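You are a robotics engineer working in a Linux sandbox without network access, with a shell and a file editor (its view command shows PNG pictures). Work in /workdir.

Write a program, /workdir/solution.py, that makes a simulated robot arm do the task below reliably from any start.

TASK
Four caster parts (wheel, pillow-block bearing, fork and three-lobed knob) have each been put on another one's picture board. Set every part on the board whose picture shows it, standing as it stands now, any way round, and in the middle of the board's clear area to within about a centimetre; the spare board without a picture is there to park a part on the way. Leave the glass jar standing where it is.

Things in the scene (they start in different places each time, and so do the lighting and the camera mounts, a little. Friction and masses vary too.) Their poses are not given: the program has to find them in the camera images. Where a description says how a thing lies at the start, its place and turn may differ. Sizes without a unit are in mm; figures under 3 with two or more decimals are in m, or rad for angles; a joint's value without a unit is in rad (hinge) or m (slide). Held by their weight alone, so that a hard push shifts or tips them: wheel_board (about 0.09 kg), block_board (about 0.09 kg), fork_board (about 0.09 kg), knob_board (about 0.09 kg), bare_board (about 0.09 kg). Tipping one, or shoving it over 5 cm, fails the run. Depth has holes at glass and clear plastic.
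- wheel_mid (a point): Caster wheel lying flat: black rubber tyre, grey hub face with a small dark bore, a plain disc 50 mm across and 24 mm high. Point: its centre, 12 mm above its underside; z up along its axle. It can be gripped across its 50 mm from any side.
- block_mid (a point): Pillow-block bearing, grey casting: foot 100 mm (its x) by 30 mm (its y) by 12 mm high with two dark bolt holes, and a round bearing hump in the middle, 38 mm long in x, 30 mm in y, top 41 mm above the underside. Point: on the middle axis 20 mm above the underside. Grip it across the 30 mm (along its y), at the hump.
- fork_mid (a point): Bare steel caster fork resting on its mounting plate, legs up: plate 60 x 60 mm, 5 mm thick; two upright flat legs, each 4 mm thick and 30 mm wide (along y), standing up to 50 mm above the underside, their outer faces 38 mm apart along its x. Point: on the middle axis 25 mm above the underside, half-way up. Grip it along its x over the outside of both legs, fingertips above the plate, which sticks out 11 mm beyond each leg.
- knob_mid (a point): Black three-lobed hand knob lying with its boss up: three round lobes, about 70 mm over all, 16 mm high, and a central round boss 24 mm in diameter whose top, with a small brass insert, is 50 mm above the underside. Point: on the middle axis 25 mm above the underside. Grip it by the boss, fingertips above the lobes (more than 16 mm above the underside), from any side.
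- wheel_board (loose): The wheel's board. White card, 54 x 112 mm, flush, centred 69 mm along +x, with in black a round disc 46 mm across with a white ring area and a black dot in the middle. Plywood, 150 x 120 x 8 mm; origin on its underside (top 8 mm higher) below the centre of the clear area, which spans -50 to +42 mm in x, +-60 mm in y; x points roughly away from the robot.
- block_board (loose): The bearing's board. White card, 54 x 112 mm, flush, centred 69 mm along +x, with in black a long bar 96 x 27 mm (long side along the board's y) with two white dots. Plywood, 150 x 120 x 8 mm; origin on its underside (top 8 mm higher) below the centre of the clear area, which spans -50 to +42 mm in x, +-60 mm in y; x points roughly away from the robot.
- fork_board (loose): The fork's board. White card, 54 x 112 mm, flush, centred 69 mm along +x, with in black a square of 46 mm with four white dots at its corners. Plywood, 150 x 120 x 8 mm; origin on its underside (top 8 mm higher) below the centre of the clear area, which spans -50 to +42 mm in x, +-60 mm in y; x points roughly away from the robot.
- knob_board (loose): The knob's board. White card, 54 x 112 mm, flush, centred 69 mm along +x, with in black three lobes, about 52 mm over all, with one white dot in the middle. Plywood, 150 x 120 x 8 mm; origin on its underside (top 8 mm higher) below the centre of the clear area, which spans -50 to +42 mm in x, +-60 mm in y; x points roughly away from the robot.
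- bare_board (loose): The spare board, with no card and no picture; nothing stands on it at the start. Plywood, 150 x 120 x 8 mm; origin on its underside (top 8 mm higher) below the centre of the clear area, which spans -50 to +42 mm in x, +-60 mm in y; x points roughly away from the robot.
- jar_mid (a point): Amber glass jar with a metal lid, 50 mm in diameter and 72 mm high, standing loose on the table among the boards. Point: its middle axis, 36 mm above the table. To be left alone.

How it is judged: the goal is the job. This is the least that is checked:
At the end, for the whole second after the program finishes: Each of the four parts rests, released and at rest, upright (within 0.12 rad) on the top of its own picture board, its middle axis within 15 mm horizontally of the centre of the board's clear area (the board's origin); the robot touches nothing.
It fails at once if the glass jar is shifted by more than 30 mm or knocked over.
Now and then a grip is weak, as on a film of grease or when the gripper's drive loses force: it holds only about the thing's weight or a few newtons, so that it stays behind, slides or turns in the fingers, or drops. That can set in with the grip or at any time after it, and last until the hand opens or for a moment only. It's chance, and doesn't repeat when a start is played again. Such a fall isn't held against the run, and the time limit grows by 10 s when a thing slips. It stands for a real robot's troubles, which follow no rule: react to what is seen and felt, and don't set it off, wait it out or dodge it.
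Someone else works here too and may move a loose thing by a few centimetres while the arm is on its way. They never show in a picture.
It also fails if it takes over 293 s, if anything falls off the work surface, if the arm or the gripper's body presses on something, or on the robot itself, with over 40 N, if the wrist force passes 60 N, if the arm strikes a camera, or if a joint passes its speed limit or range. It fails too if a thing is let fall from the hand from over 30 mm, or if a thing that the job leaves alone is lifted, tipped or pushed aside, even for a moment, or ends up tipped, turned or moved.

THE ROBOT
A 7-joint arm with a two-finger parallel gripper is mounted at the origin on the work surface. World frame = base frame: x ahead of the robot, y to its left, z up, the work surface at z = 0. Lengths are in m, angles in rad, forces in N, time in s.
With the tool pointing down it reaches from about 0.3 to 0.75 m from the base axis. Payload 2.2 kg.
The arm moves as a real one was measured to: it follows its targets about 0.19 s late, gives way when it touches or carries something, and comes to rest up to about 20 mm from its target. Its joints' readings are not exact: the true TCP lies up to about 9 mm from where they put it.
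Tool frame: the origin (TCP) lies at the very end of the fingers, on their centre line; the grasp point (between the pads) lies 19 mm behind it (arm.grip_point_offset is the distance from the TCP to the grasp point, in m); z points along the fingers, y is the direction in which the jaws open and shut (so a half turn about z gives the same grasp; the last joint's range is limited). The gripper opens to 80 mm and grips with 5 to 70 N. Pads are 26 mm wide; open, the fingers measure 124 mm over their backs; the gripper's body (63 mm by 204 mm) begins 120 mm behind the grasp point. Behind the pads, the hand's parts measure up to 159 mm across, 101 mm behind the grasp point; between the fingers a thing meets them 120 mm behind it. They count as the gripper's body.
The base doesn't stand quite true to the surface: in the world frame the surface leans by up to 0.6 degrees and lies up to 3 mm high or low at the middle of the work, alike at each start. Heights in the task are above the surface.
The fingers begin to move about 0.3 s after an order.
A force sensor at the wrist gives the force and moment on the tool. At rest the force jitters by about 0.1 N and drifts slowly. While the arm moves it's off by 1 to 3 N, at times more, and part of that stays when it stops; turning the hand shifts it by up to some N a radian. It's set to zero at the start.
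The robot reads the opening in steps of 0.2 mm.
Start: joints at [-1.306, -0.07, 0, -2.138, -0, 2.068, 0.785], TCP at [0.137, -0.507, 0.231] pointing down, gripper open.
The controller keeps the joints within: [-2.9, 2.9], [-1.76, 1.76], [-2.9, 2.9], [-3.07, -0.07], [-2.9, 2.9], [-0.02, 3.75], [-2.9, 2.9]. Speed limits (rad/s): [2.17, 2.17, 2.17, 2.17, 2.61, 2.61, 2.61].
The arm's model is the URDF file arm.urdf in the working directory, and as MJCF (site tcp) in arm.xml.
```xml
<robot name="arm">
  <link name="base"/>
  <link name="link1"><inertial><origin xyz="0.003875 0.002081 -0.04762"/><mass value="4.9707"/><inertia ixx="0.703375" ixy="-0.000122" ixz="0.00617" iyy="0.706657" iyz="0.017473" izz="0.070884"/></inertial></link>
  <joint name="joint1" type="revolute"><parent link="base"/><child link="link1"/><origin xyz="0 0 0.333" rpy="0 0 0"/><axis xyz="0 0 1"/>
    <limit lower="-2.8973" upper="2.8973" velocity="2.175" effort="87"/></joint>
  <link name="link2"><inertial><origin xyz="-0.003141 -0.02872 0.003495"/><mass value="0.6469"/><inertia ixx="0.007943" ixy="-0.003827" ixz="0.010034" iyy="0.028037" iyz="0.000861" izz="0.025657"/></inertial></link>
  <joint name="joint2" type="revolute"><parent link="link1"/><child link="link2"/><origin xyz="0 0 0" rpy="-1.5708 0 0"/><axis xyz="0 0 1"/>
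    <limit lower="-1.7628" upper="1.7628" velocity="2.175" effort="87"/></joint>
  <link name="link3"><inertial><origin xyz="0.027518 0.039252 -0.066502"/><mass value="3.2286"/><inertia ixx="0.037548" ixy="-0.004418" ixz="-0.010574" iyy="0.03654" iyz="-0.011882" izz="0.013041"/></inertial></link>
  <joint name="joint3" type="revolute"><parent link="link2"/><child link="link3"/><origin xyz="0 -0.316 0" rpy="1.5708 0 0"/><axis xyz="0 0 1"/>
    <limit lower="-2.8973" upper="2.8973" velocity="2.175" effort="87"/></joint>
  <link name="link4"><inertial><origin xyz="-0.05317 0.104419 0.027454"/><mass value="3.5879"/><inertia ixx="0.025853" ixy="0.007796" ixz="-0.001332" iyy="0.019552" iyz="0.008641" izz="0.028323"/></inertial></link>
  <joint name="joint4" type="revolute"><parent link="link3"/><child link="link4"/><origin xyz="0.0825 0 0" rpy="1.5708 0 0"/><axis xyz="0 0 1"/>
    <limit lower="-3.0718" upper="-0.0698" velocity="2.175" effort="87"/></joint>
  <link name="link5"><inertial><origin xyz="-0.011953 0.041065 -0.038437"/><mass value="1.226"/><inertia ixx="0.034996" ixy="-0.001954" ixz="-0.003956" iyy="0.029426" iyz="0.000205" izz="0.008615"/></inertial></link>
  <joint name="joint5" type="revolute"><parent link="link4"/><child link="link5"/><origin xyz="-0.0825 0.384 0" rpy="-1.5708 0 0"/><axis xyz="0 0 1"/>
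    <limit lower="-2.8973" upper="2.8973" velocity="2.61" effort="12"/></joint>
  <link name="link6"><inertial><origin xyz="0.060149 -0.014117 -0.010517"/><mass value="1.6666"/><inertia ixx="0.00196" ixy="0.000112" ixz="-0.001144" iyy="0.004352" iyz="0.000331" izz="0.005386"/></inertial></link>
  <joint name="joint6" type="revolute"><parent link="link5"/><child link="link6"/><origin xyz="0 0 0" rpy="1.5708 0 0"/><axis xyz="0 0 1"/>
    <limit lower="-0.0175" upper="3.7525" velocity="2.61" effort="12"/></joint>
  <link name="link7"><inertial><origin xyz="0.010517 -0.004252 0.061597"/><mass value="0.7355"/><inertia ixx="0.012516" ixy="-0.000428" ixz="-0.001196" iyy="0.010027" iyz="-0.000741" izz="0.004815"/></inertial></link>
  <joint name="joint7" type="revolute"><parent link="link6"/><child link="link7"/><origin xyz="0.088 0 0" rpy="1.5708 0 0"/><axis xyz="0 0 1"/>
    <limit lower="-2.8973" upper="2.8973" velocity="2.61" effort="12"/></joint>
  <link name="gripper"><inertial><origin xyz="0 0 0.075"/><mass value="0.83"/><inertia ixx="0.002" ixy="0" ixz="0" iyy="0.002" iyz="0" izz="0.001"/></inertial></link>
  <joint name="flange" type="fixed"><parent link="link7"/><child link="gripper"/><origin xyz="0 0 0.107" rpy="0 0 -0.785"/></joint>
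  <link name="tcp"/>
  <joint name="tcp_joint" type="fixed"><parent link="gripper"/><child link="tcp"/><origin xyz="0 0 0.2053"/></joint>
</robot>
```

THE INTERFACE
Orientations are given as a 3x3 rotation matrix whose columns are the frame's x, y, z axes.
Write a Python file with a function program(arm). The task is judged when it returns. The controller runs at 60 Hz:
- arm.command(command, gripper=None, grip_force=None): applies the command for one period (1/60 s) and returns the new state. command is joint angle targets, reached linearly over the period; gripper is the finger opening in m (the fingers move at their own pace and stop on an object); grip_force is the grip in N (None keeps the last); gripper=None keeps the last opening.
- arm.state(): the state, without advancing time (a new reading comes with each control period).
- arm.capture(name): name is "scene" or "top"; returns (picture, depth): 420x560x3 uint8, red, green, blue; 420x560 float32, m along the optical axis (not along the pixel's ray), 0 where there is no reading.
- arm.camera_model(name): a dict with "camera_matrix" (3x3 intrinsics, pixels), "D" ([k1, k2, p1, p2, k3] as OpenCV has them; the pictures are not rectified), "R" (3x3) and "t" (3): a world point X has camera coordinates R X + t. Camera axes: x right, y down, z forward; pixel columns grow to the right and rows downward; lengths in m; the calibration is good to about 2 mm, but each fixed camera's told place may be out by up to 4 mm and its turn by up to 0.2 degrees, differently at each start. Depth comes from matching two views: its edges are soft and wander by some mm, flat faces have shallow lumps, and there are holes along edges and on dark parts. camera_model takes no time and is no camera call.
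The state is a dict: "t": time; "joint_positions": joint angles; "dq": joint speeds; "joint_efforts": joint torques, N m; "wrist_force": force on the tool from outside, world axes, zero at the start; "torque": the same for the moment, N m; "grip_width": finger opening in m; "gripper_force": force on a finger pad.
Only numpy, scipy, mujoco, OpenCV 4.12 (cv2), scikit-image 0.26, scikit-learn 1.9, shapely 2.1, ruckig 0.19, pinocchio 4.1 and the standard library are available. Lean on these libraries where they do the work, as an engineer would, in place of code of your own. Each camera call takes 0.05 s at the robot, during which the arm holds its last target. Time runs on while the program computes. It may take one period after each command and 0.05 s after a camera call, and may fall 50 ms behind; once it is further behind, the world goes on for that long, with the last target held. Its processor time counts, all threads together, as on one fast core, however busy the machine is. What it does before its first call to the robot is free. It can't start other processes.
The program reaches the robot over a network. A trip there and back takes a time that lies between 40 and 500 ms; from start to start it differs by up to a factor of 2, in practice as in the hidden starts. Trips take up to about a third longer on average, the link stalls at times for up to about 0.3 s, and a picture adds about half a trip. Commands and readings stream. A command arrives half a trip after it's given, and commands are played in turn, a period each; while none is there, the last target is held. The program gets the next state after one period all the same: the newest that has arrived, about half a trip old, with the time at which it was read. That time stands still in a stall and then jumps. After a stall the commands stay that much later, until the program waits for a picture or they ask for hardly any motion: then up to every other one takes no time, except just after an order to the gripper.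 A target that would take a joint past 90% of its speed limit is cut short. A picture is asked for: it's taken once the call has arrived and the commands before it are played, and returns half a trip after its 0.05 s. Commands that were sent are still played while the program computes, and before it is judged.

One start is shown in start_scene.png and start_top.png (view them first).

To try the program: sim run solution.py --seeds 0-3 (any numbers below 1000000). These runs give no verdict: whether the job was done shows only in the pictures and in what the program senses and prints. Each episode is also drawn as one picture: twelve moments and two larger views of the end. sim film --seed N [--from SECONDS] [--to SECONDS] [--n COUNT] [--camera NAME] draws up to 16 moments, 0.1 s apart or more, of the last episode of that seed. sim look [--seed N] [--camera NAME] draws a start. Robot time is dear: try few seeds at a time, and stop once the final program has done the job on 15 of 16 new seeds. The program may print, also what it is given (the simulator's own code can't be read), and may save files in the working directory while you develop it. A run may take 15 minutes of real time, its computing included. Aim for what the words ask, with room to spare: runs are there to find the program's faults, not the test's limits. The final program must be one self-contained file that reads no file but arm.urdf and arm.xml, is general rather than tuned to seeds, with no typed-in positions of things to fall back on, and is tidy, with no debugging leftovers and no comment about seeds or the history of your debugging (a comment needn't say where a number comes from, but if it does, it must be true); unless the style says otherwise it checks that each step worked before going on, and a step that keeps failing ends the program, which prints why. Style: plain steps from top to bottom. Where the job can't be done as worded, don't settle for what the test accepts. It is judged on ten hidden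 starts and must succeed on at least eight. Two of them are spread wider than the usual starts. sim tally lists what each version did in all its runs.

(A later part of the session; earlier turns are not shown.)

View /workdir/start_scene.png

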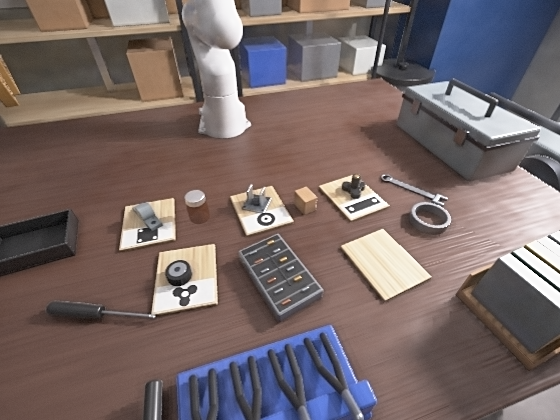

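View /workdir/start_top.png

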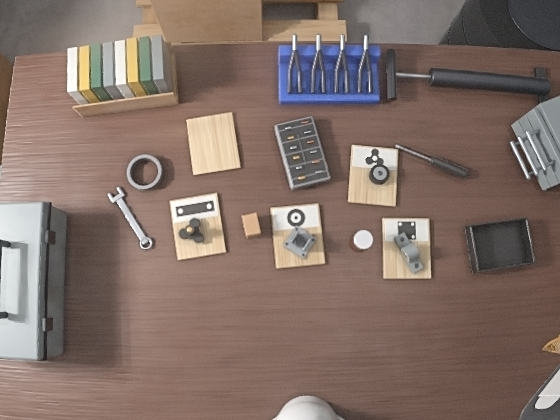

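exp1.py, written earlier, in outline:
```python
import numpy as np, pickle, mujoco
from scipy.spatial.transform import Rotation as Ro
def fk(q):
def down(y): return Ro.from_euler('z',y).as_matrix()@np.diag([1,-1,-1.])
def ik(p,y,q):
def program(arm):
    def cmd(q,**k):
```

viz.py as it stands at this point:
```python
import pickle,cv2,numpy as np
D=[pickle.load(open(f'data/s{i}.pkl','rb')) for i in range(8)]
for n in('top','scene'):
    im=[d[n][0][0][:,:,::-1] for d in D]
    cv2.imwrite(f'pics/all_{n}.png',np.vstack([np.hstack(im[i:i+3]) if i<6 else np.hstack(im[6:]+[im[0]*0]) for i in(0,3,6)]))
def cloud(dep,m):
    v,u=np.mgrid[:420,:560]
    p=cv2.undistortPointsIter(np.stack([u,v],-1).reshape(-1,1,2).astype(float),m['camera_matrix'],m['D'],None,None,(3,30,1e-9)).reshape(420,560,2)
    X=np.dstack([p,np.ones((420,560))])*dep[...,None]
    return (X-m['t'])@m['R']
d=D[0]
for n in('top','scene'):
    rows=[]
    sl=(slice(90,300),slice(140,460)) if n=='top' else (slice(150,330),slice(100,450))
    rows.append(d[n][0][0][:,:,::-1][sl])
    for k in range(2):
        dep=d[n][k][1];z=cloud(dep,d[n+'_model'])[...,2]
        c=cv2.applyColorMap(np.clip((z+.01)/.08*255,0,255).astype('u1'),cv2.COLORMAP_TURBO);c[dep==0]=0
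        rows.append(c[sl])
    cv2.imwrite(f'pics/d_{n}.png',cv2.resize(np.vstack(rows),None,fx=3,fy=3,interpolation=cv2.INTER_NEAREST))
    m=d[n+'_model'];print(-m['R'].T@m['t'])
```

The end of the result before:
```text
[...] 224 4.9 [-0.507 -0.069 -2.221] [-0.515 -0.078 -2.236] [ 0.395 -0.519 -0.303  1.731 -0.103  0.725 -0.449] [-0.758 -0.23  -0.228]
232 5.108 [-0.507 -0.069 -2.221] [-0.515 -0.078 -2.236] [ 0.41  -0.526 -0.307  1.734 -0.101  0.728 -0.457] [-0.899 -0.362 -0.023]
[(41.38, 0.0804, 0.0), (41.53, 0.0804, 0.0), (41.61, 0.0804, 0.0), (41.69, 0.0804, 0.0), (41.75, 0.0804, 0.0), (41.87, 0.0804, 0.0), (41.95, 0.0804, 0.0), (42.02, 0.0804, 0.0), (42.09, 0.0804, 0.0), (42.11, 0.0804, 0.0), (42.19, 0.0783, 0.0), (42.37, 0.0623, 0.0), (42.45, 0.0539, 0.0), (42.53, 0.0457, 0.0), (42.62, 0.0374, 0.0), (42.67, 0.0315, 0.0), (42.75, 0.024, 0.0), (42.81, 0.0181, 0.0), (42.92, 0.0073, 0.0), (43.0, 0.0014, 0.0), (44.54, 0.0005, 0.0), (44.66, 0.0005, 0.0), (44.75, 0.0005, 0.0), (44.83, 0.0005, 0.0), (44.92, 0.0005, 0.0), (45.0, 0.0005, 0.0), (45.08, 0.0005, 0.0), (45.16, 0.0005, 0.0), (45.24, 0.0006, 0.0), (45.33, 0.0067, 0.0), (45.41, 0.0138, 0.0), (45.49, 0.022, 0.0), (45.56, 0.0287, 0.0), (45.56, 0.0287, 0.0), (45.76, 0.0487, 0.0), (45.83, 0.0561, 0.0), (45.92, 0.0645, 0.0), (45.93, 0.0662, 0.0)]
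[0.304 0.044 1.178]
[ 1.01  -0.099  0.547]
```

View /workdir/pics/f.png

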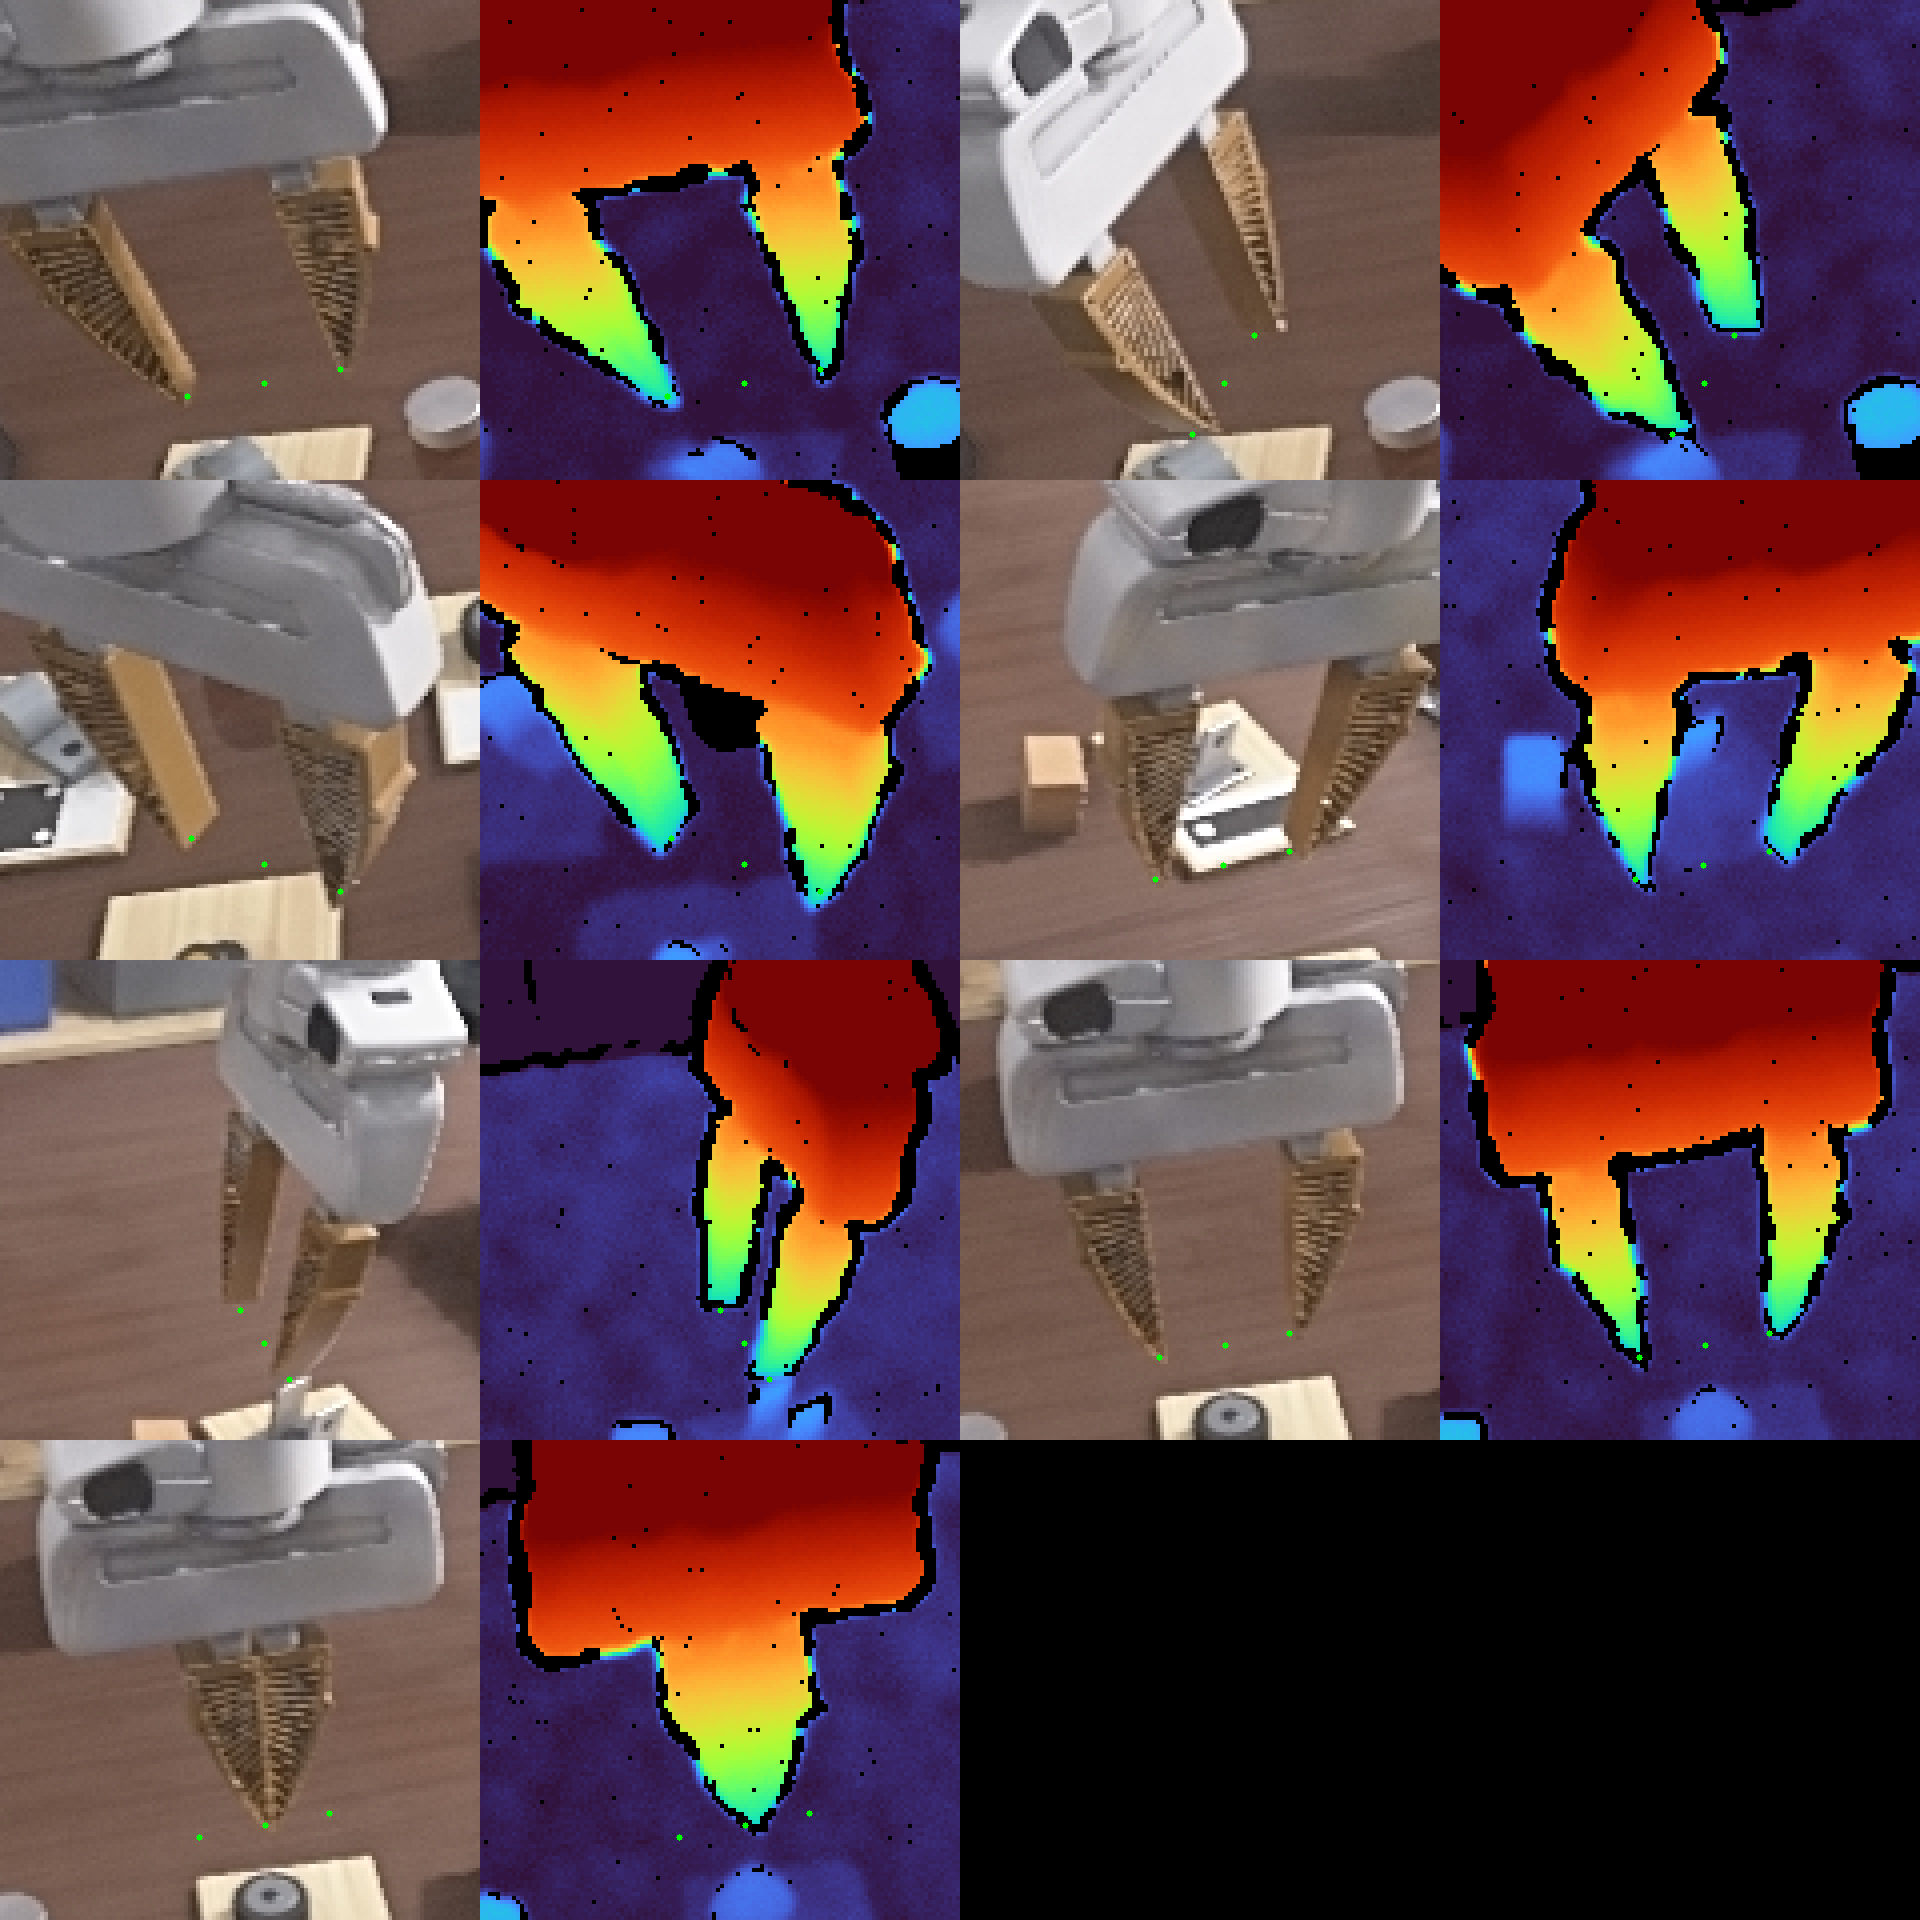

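```bash
cd /workdir; cat > id2.py <<'E'
import pickle,numpy as np,mujoco,cv2
from exp1 import *
np.set_printoptions(precision=3,suppress=True,linewidth=170)
log,caps,ms,mt=pickle.load(open('data/exp1.pkl','rb'))
qc=np.array([l[0] for l in log]);S=[l[1] for l in log]
t=np.array([s['t'] for s in S]);q=np.array([s['joint_positions'] for s in S]);dq=np.array([s['dq'] for s in S]);tau=np.array([s['joint_efforts'] for s in S])
g=[]
for a,v in zip(q,dq):
    Dt.qpos[:]=a;Dt.qvel[:]=v;mujoco.mj_forward(M,Dt);g.append(Dt.qfrc_bias.copy())
g=np.array(g)
idx=[i for i in range(80,len(qc)) if abs(qc[i]-qc[i-80]).max()<1e-9 and abs(dq[i]).max()<.003]
for back in (0,.05,.1,.15,.2053):
  A=[];b=[]
  for i in idx:
    e=qc[i]-q[i];p,R,J=fk(q[i]);J=J.copy();J[:3]+=np.cross(J[3:].T,-back*R[:,2]).T
    A.append(np.c_[np.diag(e),J[:3].T@J[:3]@e,J[3:].T@J[3:]@e,J[2],np.eye(7)]);b.append(tau[i]-g[i])
  A=np.vstack(A);b=np.concatenate(b);x=np.linalg.lstsq(A,b,rcond=1e-5)[0];print(back,x,np.std(A@x-b))
# friction
ut,ui=np.unique(t,return_index=True)
from scipy.ndimage import gaussian_filter1d as gf
tt=np.arange(t[0],t[-1],1/60);V=np.array([np.interp(tt,ut,dq[ui,j]) for j in range(7)]).T
Aq=gf(V,1.5,axis=0,order=1)*60
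res=[]
for i in range(len(t)):
    Dt.qpos[:]=q[i];mujoco.mj_forward(M,Dt);r=np.zeros(7);mujoco.mj_mulM(M,Dt,r,Aq[min(len(tt)-1,int(round((t[i]-t[0])*60)))].copy());res.append(tau[i]-g[i]-r)
res=np.array(res)
for j in range(7):
    print(j,[ (lo,round(float(np.median(res[m,j])),2),round(float(np.std(res[m,j])),2)) for lo,hi in[(-2,-.3),(-.3,-.1),(-.1,-.03),(-.03,-.005),(.005,.03),(.03,.1),(.1,.3),(.3,2)] if (m:=(dq[:,j]>lo)&(dq[:,j]<hi)).sum()>3])
from viz import cloud
img=np.full((700,1600,3),255,'u1')
cols=[(255,0,0),(0,160,0),(0,0,255),(200,0,200),(0,180,180),(0,0,0),0,(128,128,255)]
for k,c in enumerate(caps[1:9]):
    if k==6:continue
    p,R,_=fk(c[2]['joint_positions']);dep=c[0][1];P=cloud(dep,ms)
    ok=cv2.erode((dep>0).astype('u1'),np.ones((3,3)))>0
    L=(P[ok]-p)@R;L=L[(abs(L[:,0])<.06)&(abs(L[:,1])<.12)&(L[:,2]>-.2)&(L[:,2]<.01)]
    for l in L:
        cv2.circle(img,(int(400+l[1]*3000),int(650+l[2]*3000)),1,cols[k],-1);cv2.circle(img,(int(1200+l[0]*3000),int(650+l[2]*3000)),1,cols[k],-1)
for z in range(0,201,20): cv2.line(img,(0,650-3*z),(1600,650-3*z),(200,200,200))
for y in range(-120,121,20): cv2.line(img,(400+3*y,0),(400+3*y,700),(200,200,200));cv2.line(img,(1200+3*y,0),(1200+3*y,700),(200,200,200))
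cv2.imwrite('pics/f.png',img)
E
python id2.py
```

View /workdir/pics/f.png

```text
0 [ 63.647  45.436  19.072  37.963   0.005  23.924  17.737 153.93    7.629   1.187  -0.275   0.151  -0.276  -0.247   0.038  -0.034  -0.085] 0.08668029761945768
0.05 [ 58.881  44.602  24.409  35.329   0.003  24.596  16.512 198.622   8.808   1.036  -0.264   0.149  -0.266  -0.251   0.031  -0.032  -0.084] 0.07741174839607964
0.1 [ 52.304  42.649  31.739  32.066  -0.001  25.232  14.822 258.704  10.434   0.816  -0.251   0.137  -0.254  -0.242   0.021  -0.03   -0.083] 0.06520181732260921
0.15 [ 43.665  38.813  41.303  28.355  -0.014  25.596  12.618 335.671  12.555   0.507  -0.235   0.105  -0.239  -0.208   0.009  -0.026  -0.082] 0.049926669408907505
0.2053 [ 32.951  31.565  53.051  24.9    -0.046  25.135   9.901 426.652  15.17    0.081  -0.218   0.028  -0.223  -0.119  -0.004  -0.022  -0.081] 0.03732194262879723
0 [(-2, -0.71, 0.12), (-0.3, -0.92, 0.09), (-0.1, -0.95, 0.13), (-0.03, -0.95, 0.14), (0.005, 0.64, 0.13), (0.03, 0.4, 0.18), (0.1, 0.42, 0.17), (0.3, 0.5, 0.24)]
1 [(-2, -1.88, 0.52), (-0.3, -2.62, 0.57), (-0.1, -2.71, 0.61), (-0.03, -2.72, 0.6), (0.005, -0.55, 0.19), (0.03, -0.45, 0.26), (0.1, -0.52, 0.2), (0.3, -0.06, 0.07)]
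2 [(-0.1, -1.01, 0.02), (-0.03, -0.9, 0.07), (0.005, 0.56, 0.13)]
3 [(-2, -0.28, 0.07), (-0.3, -0.22, 0.12), (-0.1, -0.22, 0.12), (-0.03, -0.27, 0.12), (0.005, 1.71, 0.05), (0.03, 1.77, 0.11), (0.1, 1.74, 0.1), (0.3, 1.59, 0.13)]
4 []
5 [(-2, -0.84, 0.02), (-0.3, -0.84, 0.02), (-0.1, -0.83, 0.03), (-0.03, -0.82, 0.15), (0.005, 0.83, 0.02), (0.03, 0.83, 0.01), (0.1, 0.83, 0.01), (0.3, 0.83, 0.01)]
6 [(-2, -0.41, 0.03), (-0.3, -0.44, 0.03), (-0.1, -0.45, 0.01), (-0.03, -0.46, 0.01), (0.005, 0.46, 0.01), (0.03, 0.45, 0.01), (0.1, 0.45, 0.01), (0.3, 0.41, 0.03)]
[0.304 0.044 1.178]
[ 1.01  -0.099  0.547]
```

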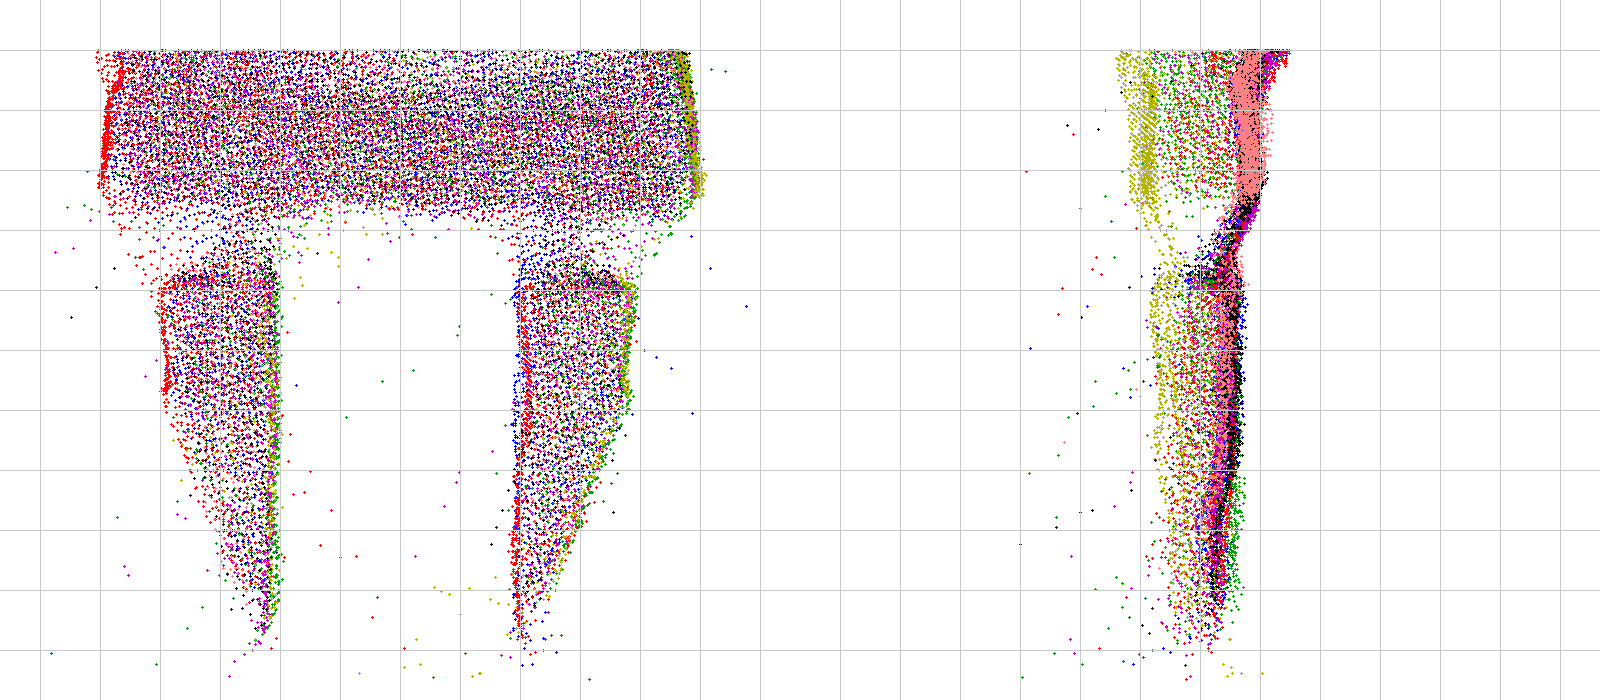

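```bash
cd /workdir; python -c "
import mujoco;print(mujoco.__version__);print(mujoco.mj_multiRay.__doc__)"
cat > v2.py <<'E'
import pickle,cv2,numpy as np
from viz import cloud,D
tiles=[]
for d in D:
  for n in('top','scene'):
    m=d[n+'_model'];dep=np.median([c[1] for c in d[n]],0);P=cloud(dep,m)
    k=(dep>0)&(P[...,0]>.25)&(P[...,0]<.8)&(abs(P[...,1])<.45)&(abs(P[...,2])<.02);X=P[k];A=np.c_[X[:,0]-.5,X[:,1],np.ones(len(X))];w=np.ones(len(X),bool)
    for th in(.006,.004,.003,.003,.003):
        c=np.linalg.lstsq(A[w],X[w,2],rcond=None)[0];w=abs(A@c-X[:,2])<th
    print(n,c.round(4),end=' ')
    if n=='top' and len(tiles)<2:
        x,y=np.meshgrid(np.arange(.78,.33,-.0005),np.arange(.38,-.38,-.0005),indexing='ij')
        W=np.dstack([x,y,c[0]*(x-.5)+c[1]*y+c[2]+.008])
        uv=cv2.projectPoints(W.reshape(-1,3),cv2.Rodrigues(m['R'])[0],m['t'],m['camera_matrix'],m['D'])[0].reshape(*x.shape,2).astype('f4')
        tiles.append(cv2.remap(np.mean([c[0] for c in d[n]],0).astype('u1')[:,:,::-1],uv,None,cv2.INTER_CUBIC))
        z=P[...,2];print([round(float(z[v,u]),3) for u,v in[(120,60),(120,85),(30,280),(330,70),(480,85),(545,150),(480,250)]])
  print()
cv2.imwrite('pics/f.png',np.vstack(tiles))
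E
python v2.py
```

View /workdir/pics/f.png

```text
3.10.0
mj_multiRay(m: mujoco._structs.MjModel, d: mujoco._structs.MjData, pnt: typing.Annotated[numpy.typing.NDArray[numpy.float64], "[3, 1]"], vec: typing.Annotated[numpy.typing.NDArray[numpy.float64], "[m, 1]"], geomgroup: typing.Annotated[numpy.typing.NDArray[numpy.uint8], "[6, 1]"] | None, flg_static: bool, bodyexclude: typing.SupportsInt | typing.SupportsIndex, geomid: typing.Annotated[numpy.typing.NDArray[numpy.int32], "[m, 1]", "flags.writeable"], dist: typing.Annotated[numpy.typing.NDArray[numpy.float64], "[m, 1]", "flags.writeable"], normal: typing.Annotated[numpy.typing.NDArray[numpy.float64], "[m, 1]", "flags.writeable"] | None, nray: typing.SupportsInt | typing.SupportsIndex, cutoff: typing.SupportsFloat | typing.SupportsIndex) -> None

Intersect multiple rays emanating from a single point, compute normals if given. Similar semantics to mj_ray, but vec, normal and dist are arrays. Geoms further than cutoff are ignored.

[0.30385221 0.04372537 1.17783006]
[ 1.00979427 -0.09884055  0.54711656]
top [-0.0002  0.0101  0.0034] [0.131, 0.119, 0.146, 0.047, 0.052, 0.092, 0.004]
scene [-0.0041  0.0114  0.0051] 
top [ 0.      0.0129 -0.0035] [0.133, 0.129, 0.144, 0.035, 0.04, 0.091, -0.001]
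scene [ 0.0001  0.011  -0.0023] 
top [0.0016 0.0085 0.0002] scene [-0.0001  0.0131 -0.0004] 
top [-0.0016  0.0068  0.0022] scene [0.0003 0.0076 0.0014] 
top [-0.0023  0.0088 -0.0029] scene [-0.0028  0.0104  0.0035] 
top [-0.0012  0.0096  0.006 ] scene [-0.0025  0.0078  0.001 ] 
top [-0.0008  0.0063  0.0015] scene [0.0012 0.0088 0.0044] 
top [0.0009 0.0073 0.0011] scene [-0.0028  0.0095 -0.0014]
```

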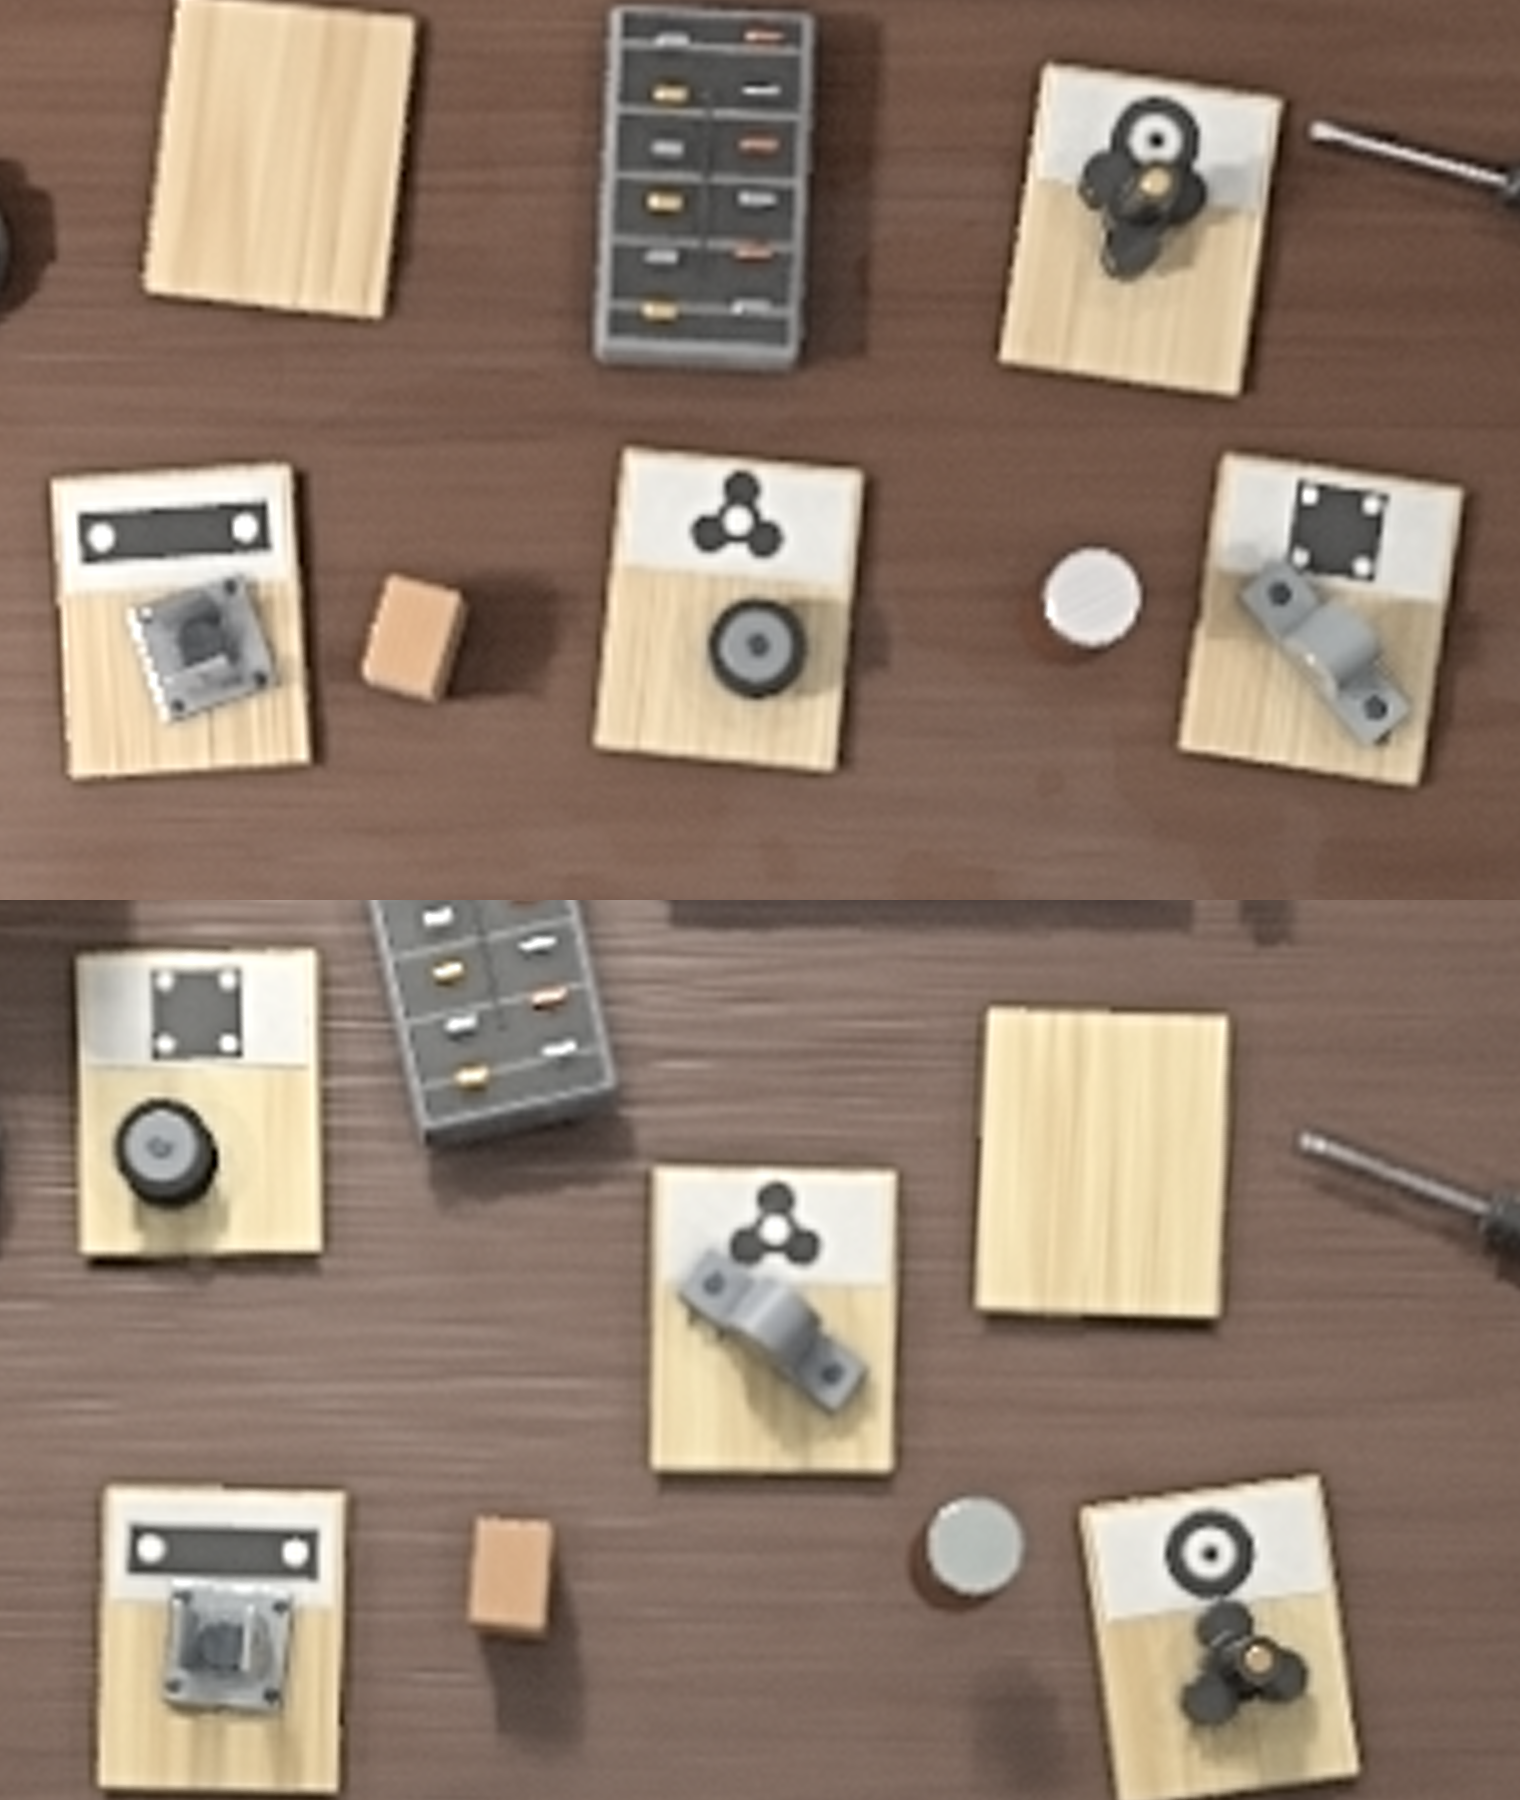

